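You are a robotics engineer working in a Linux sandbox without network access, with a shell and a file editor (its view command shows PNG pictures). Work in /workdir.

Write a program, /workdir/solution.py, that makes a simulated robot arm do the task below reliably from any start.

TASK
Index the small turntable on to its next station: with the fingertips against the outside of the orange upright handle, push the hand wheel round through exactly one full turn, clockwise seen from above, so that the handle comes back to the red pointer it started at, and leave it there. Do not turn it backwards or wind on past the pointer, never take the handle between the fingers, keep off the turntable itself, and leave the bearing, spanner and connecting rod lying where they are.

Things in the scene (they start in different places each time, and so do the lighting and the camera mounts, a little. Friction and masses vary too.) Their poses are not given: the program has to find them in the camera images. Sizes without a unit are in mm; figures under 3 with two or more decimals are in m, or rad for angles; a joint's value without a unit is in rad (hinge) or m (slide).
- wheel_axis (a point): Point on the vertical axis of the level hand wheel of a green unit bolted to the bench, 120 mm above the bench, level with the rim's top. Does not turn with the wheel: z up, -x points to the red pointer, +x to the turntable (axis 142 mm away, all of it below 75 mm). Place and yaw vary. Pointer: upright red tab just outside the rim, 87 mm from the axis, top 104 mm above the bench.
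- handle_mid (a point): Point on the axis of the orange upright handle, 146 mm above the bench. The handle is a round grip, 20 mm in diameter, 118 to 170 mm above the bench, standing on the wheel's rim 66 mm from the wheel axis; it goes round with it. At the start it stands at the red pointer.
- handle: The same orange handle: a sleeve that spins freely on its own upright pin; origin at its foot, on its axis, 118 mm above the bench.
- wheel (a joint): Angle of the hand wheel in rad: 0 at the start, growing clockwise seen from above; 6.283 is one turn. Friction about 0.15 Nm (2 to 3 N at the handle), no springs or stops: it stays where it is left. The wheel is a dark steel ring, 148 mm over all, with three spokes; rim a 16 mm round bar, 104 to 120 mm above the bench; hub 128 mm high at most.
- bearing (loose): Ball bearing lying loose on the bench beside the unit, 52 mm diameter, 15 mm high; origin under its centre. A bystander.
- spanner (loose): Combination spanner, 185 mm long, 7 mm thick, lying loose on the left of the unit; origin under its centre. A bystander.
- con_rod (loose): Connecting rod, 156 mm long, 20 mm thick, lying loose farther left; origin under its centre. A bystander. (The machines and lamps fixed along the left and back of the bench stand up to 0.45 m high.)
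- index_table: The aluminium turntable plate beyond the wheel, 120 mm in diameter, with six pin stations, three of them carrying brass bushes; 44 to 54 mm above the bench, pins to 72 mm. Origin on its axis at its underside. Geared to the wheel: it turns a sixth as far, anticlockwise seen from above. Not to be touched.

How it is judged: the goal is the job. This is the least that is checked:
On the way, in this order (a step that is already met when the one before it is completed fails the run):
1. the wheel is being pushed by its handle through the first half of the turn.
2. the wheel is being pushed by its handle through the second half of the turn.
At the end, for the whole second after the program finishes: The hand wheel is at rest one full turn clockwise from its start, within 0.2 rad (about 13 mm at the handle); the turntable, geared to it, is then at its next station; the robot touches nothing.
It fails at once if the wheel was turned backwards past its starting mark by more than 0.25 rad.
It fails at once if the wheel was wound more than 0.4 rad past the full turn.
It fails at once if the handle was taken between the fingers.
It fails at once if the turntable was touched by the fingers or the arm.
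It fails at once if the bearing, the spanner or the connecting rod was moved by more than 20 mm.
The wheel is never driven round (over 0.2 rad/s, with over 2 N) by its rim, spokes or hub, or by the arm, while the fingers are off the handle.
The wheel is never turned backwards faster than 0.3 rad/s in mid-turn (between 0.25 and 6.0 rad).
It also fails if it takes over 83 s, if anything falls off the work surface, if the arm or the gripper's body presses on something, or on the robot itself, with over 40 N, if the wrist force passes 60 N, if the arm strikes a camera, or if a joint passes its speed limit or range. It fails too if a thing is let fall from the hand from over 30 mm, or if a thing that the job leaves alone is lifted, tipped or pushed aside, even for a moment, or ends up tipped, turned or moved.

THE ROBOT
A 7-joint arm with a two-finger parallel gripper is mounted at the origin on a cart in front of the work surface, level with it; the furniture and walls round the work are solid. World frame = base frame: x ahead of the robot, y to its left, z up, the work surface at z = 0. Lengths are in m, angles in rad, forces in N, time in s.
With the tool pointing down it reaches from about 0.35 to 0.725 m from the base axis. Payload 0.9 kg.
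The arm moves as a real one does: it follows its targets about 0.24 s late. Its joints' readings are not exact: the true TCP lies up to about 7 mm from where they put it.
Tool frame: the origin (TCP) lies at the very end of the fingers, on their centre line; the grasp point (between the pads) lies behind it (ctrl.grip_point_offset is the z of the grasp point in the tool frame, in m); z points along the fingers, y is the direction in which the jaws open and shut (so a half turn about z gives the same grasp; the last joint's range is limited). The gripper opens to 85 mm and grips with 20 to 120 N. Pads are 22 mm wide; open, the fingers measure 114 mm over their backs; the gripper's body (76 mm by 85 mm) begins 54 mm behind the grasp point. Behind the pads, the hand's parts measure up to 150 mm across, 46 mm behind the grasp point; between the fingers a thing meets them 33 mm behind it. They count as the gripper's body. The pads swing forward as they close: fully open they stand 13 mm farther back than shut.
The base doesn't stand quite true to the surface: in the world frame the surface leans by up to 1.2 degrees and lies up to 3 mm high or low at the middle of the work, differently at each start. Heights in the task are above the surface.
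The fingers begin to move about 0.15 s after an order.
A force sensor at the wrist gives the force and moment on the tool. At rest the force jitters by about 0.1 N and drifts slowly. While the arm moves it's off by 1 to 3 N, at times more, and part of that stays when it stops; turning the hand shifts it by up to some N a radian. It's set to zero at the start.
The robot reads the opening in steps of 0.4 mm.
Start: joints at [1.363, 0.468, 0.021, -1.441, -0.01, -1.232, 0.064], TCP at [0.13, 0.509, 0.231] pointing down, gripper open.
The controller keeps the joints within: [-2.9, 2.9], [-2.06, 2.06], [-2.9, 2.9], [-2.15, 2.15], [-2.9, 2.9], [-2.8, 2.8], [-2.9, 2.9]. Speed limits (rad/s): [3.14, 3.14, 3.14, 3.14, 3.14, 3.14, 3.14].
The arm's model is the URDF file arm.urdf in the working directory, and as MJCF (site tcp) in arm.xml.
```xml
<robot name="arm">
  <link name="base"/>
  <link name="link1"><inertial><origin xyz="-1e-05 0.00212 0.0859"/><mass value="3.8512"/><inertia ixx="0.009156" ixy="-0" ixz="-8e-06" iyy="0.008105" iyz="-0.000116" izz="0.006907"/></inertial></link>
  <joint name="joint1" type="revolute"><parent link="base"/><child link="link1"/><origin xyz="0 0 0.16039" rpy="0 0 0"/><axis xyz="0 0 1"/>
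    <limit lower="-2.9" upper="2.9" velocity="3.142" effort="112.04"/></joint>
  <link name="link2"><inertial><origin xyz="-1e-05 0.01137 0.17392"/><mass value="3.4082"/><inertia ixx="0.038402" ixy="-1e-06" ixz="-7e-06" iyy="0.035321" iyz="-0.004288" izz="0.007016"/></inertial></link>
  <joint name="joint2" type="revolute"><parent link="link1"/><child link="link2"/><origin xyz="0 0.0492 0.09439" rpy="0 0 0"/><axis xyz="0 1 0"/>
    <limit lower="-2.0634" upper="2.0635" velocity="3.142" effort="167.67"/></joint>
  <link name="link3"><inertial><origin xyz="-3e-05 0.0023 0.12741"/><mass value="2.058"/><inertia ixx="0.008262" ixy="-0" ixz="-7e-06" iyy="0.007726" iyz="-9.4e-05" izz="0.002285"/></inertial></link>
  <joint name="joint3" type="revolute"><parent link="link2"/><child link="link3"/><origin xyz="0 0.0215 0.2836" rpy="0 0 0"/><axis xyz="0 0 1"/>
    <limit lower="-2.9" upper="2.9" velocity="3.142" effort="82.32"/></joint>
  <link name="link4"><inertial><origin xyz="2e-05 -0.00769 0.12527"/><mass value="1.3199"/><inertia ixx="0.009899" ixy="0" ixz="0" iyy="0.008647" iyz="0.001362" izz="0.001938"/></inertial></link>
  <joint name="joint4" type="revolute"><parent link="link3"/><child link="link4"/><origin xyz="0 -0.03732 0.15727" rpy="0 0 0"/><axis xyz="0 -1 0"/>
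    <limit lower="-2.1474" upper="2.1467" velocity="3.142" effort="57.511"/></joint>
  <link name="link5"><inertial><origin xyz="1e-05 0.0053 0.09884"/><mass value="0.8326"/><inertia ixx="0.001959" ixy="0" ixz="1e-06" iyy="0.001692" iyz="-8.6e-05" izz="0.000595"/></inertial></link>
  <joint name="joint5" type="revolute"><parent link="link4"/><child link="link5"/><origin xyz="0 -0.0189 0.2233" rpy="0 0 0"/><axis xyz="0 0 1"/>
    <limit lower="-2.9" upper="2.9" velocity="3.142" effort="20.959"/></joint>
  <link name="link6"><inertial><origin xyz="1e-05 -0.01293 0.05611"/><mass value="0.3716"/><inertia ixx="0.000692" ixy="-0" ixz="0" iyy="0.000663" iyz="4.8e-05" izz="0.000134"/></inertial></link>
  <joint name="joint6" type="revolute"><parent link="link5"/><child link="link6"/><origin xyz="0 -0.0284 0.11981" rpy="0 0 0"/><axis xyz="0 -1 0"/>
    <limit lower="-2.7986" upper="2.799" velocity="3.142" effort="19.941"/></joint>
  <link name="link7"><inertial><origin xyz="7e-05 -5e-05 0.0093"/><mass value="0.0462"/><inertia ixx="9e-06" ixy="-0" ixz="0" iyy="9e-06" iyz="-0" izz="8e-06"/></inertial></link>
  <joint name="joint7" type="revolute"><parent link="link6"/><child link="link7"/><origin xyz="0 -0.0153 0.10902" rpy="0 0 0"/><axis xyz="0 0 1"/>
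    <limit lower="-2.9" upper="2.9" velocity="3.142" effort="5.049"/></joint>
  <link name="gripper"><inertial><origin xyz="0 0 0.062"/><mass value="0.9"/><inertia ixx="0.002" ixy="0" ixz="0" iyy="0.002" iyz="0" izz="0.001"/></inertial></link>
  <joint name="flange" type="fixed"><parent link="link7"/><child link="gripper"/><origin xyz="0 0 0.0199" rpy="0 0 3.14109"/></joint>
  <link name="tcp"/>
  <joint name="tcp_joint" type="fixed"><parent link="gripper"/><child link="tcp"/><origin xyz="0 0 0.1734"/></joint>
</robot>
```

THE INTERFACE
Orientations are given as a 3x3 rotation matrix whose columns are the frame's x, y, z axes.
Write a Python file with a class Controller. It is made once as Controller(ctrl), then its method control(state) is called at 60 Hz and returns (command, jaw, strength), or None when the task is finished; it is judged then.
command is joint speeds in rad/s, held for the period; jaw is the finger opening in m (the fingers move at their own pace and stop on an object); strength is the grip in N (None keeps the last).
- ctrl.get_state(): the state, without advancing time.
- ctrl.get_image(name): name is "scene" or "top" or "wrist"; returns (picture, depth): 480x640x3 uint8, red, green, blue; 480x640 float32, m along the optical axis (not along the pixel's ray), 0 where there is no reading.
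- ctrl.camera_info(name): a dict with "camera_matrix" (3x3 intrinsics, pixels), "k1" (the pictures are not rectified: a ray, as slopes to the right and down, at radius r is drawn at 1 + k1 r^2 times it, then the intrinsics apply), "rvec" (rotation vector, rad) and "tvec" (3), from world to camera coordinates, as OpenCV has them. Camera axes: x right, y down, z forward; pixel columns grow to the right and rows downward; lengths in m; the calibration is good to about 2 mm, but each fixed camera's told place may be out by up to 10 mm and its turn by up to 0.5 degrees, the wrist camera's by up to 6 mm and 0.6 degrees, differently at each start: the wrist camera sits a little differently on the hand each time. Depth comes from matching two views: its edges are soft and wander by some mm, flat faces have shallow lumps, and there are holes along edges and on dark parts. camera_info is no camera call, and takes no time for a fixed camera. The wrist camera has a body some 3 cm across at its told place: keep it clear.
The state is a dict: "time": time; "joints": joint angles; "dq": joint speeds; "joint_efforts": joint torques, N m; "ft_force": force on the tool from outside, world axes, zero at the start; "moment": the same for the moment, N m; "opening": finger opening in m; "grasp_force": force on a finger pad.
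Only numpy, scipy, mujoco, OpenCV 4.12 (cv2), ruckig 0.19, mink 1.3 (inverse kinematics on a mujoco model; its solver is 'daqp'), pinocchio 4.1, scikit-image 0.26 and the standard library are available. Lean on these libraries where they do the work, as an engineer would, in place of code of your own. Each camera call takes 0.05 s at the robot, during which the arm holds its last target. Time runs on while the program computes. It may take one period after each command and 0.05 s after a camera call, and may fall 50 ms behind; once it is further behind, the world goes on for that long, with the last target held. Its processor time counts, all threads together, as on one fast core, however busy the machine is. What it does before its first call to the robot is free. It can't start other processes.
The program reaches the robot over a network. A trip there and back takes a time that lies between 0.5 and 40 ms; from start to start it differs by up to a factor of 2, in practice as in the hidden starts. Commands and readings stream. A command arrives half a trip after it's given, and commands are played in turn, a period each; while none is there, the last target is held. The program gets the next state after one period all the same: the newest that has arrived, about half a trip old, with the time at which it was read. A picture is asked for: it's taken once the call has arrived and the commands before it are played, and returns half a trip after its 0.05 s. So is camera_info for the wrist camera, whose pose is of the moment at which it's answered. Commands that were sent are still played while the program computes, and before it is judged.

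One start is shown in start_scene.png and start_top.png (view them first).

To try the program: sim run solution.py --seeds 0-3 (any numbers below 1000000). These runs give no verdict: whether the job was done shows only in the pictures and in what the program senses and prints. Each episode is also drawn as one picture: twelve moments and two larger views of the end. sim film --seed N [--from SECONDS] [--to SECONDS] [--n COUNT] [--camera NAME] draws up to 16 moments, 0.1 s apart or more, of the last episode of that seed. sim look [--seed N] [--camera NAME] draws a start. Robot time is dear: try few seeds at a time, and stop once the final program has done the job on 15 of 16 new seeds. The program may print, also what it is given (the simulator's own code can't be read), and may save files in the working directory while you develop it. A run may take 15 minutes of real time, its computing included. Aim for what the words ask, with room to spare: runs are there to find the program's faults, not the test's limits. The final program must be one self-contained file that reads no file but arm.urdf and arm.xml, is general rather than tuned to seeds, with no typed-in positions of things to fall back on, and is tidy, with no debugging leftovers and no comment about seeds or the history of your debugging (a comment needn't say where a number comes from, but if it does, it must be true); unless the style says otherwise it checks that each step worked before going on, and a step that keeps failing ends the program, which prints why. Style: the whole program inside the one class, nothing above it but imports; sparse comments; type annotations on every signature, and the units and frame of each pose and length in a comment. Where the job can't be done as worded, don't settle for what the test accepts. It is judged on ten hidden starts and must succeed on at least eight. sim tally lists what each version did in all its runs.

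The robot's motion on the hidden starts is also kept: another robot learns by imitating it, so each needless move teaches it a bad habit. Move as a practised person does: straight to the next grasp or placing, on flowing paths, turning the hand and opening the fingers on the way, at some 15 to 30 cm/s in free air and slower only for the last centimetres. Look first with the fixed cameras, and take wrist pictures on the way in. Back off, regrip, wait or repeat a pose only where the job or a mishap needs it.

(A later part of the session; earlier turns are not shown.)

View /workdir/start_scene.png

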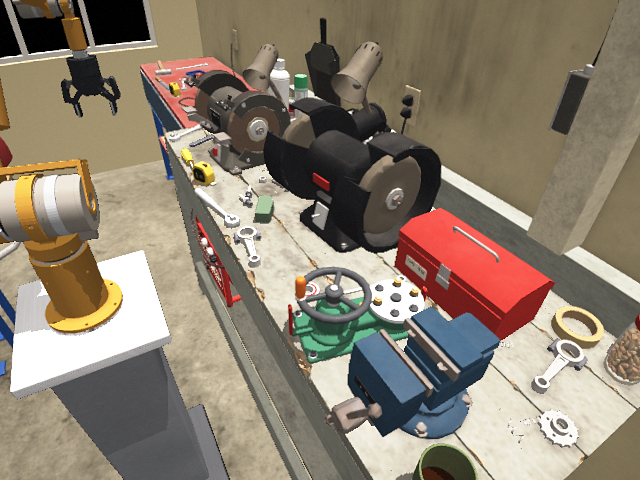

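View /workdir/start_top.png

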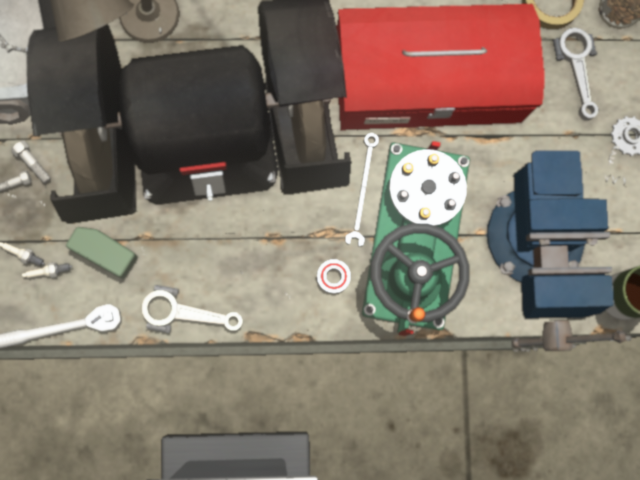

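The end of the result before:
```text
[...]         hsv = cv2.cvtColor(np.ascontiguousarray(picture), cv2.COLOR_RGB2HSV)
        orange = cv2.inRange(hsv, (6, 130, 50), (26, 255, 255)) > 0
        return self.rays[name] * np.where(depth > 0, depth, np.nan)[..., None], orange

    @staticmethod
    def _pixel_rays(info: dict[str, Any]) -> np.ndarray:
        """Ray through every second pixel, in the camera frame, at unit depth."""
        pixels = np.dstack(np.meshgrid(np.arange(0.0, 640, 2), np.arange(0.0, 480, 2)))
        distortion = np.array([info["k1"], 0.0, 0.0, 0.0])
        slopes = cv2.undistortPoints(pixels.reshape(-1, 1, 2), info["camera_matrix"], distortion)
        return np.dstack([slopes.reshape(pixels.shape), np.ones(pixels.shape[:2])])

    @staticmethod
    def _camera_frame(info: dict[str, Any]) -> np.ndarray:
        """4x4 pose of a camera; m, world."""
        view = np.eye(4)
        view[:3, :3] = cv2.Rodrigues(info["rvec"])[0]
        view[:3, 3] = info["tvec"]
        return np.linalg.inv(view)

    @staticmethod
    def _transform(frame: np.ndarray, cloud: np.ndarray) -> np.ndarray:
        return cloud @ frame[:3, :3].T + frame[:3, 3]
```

```bash
cd /workdir; sim run solution.py --seeds 100-107
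```

```text
seed 100: ran (10.37 s)
  peaks (forces smoothed over 0.04 s; joint_speed as a share of its limit): {'wrist_N': 5.4, 'joint_speed': 0.28}
  printed:
    Done: the wheel has turned 6.288 rad
seed 101: ran (10.32 s)
  peaks (forces smoothed over 0.04 s; joint_speed as a share of its limit): {'wrist_N': 5.93, 'joint_speed': 0.25}
  printed:
    Done: the wheel has turned 6.259 rad
seed 102: ran (10.34 s)
  peaks (forces smoothed over 0.04 s; joint_speed as a share of its limit): {'wrist_N': 5.47, 'joint_speed': 0.26}
  printed:
    Done: the wheel has turned 6.297 rad
seed 103: ran (10.42 s)
  peaks (forces smoothed over 0.04 s; joint_speed as a share of its limit): {'wrist_N': 5.79, 'joint_speed': 0.28}
  printed:
    Done: the wheel has turned 6.288 rad
seed 104: ran (10.31 s)
  peaks (forces smoothed over 0.04 s; joint_speed as a share of its limit): {'wrist_N': 4.95, 'joint_speed': 0.28}
  printed:
    Done: the wheel has turned 6.268 rad
seed 105: ran (10.22 s)
  peaks (forces smoothed over 0.04 s; joint_speed as a share of its limit): {'wrist_N': 5.56, 'joint_speed': 0.26}
  printed:
    Done: the wheel has turned 6.308 rad
seed 106: ran (10.26 s)
  peaks (forces smoothed over 0.04 s; joint_speed as a share of its limit): {'wrist_N': 5.44, 'joint_speed': 0.25}
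  printed:
    Done: the wheel has turned 6.328 rad
seed 107: ran (10.37 s)
  peaks (forces smoothed over 0.04 s; joint_speed as a share of its limit): {'wrist_N': 4.94, 'joint_speed': 0.26}
  printed:
    Done: the wheel has turned 6.276 rad
seed 100 drawn, picture: /workdir/pics/film_21_100.png
seed 101 drawn, picture: /workdir/pics/film_21_101.png
seed 102 drawn, picture: /workdir/pics/film_21_102.png
seed 103 drawn, picture: /workdir/pics/film_21_103.png
seed 104 drawn, picture: /workdir/pics/film_21_104.png
seed 105 drawn, picture: /workdir/pics/film_21_105.png
seed 106 drawn, picture: /workdir/pics/film_21_106.png
seed 107 drawn, picture: /workdir/pics/film_21_107.png
8 run
```

```bash
cd /workdir; sim run solution.py --seeds 108-115 | grep -v drawn; python -c "
import cv2,glob,numpy as np
I=[cv2.imread(glob.glob(f'pics/film_*_{s}.png')[0]) for s in range(100,116)]
I=[cv2.resize(i[675:],(640,240),interpolation=cv2.INTER_AREA) for i in I]+[np.zeros((240,640,3),np.uint8)]*2
cv2.imwrite('pics/a.png',np.vstack([np.hstack(I[k:k+3]) for k in range(0,18,3)]))"; sim film --seed 106 --from 3.8 --to 9.4 --n 12 --camera wrist; sim tally
```

View /workdir/pics/a.png

```text
seed 108: ran (10.22 s)
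  peaks (forces smoothed over 0.04 s; joint_speed as a share of its limit): {'wrist_N': 5.73, 'joint_speed': 0.26}
  printed:
    Done: the wheel has turned 6.277 rad
seed 109: ran (10.19 s)
  peaks (forces smoothed over 0.04 s; joint_speed as a share of its limit): {'wrist_N': 5.79, 'joint_speed': 0.26}
  printed:
    Done: the wheel has turned 6.264 rad
seed 110: ran (10.37 s)
  peaks (forces smoothed over 0.04 s; joint_speed as a share of its limit): {'wrist_N': 6.08, 'joint_speed': 0.26}
  printed:
    Done: the wheel has turned 6.301 rad
seed 111: ran (10.42 s)
  peaks (forces smoothed over 0.04 s; joint_speed as a share of its limit): {'wrist_N': 4.73, 'joint_speed': 0.27}
  printed:
    Done: the wheel has turned 6.291 rad
seed 112: ran (10.16 s)
  peaks (forces smoothed over 0.04 s; joint_speed as a share of its limit): {'wrist_N': 5.88, 'joint_speed': 0.26}
  printed:
    Done: the wheel has turned 6.298 rad
seed 113: ran (10.46 s)
  peaks (forces smoothed over 0.04 s; joint_speed as a share of its limit): {'wrist_N': 4.75, 'joint_speed': 0.27}
  printed:
    Done: the wheel has turned 6.286 rad
seed 114: ran (10.49 s)
  peaks (forces smoothed over 0.04 s; joint_speed as a share of its limit): {'wrist_N': 6.82, 'joint_speed': 0.26}
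  printed:
    Done: the wheel has turned 6.299 rad
seed 115: ran (10.36 s)
  peaks (forces smoothed over 0.04 s; joint_speed as a share of its limit): {'wrist_N': 5.06, 'joint_speed': 0.27}
  printed:
    Done: the wheel has turned 6.280 rad
8 run
picture: /workdir/pics/part_1_106.png
version 1, dev/cap.py: 4 runs, on seeds 0-3; peak wrist force 0 N, highest fall 0 mm, largest shift of a thing to be left alone 0 mm
version 2, dev/probe.py: 2 runs, on seeds 1-2; peak wrist force 1 N, highest fall 0 mm, largest shift of a thing to be left alone 0 mm
version 3, dev/t.py: 3 runs, on seeds 1,7,13; peak wrist force 6 N, highest fall 0 mm, largest shift of a thing to be left alone 0 mm
version 4, dev/t.py: 3 runs, on seeds 11-13; peak wrist force 6 N, highest fall 0 mm, largest shift of a thing to be left alone 0 mm
version 5, dev/t.py: 1 runs, on seeds 5; peak wrist force 6 N, highest fall 0 mm, largest shift of a thing to be left alone 0 mm
version 6, solution.py as it stands: 16 runs, on seeds 100-115; peak wrist force 7 N, highest fall 0 mm, largest shift of a thing to be left alone 0 mm
```

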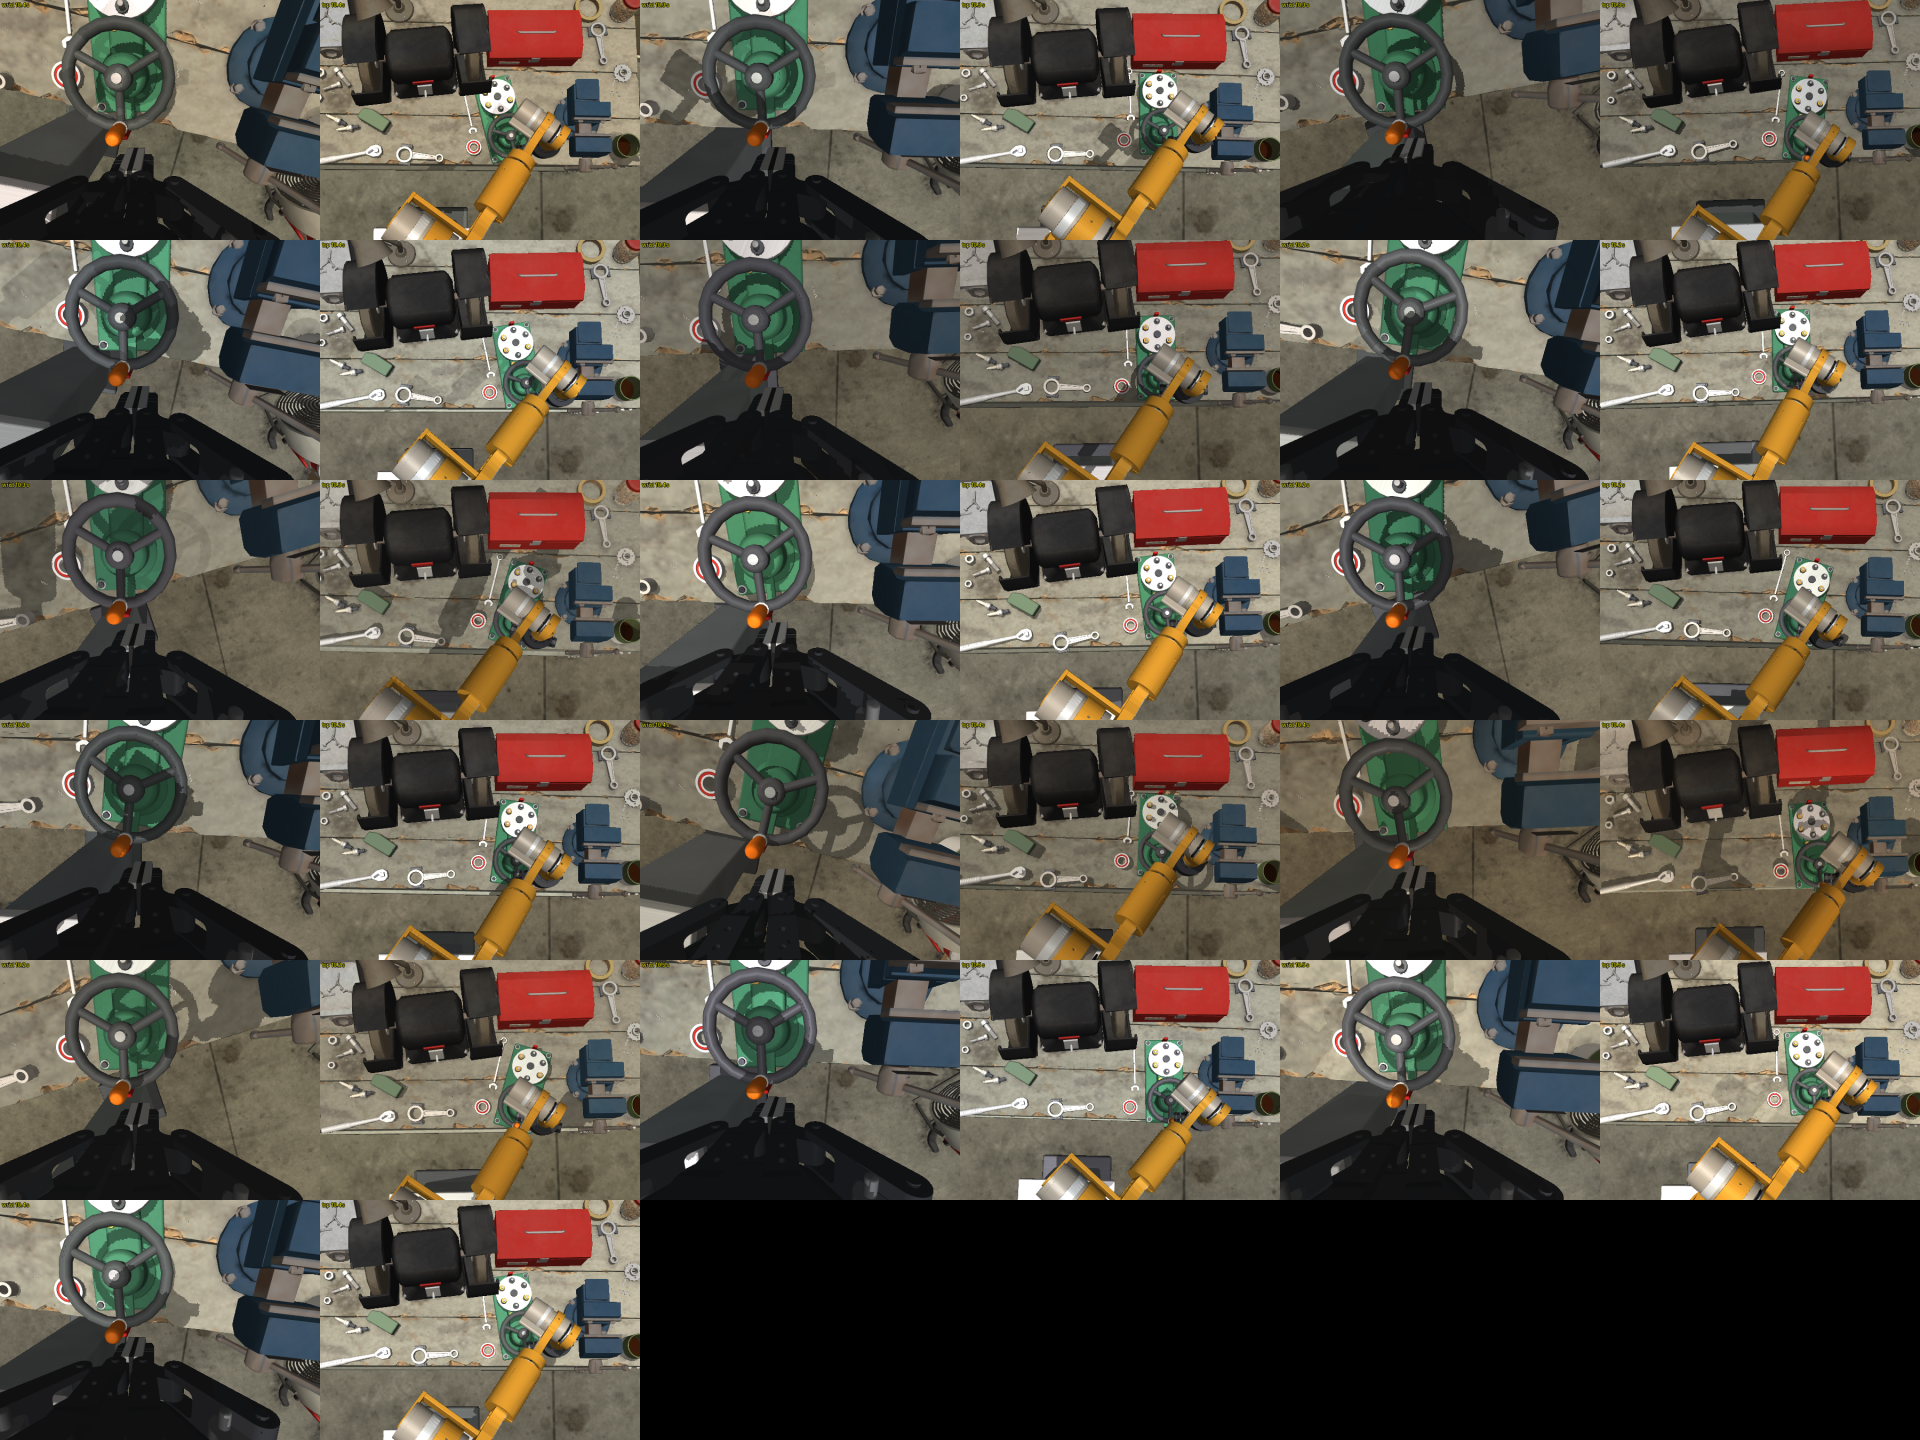

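View /workdir/pics/part_1_106.png

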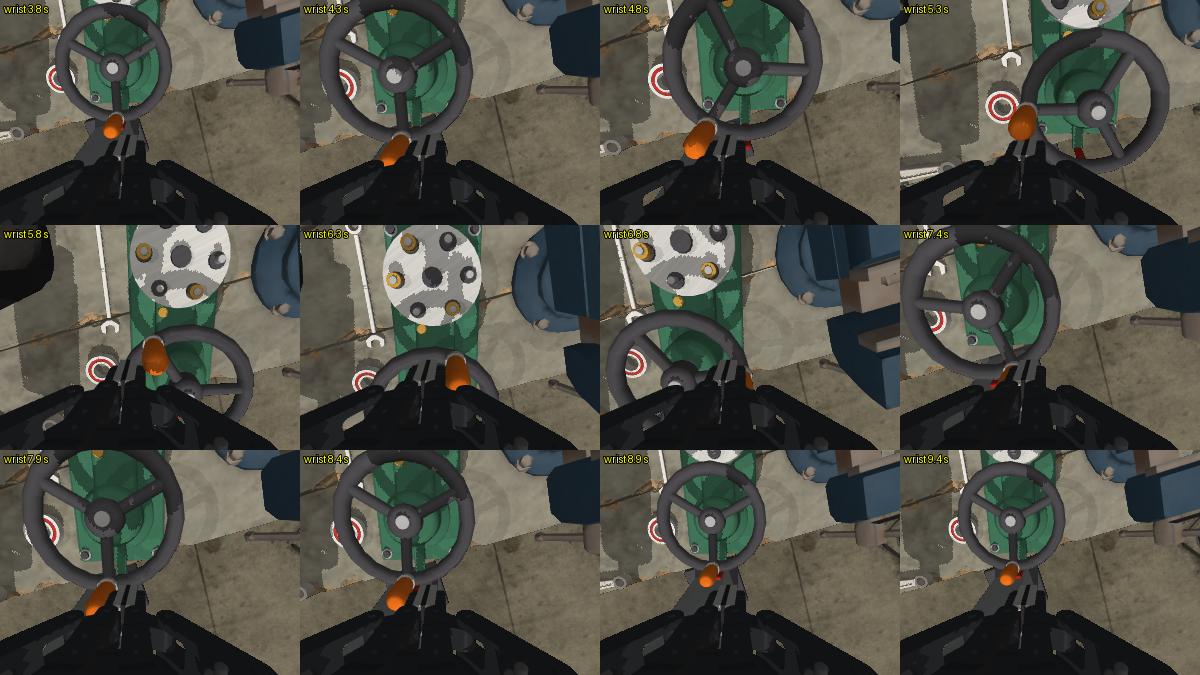

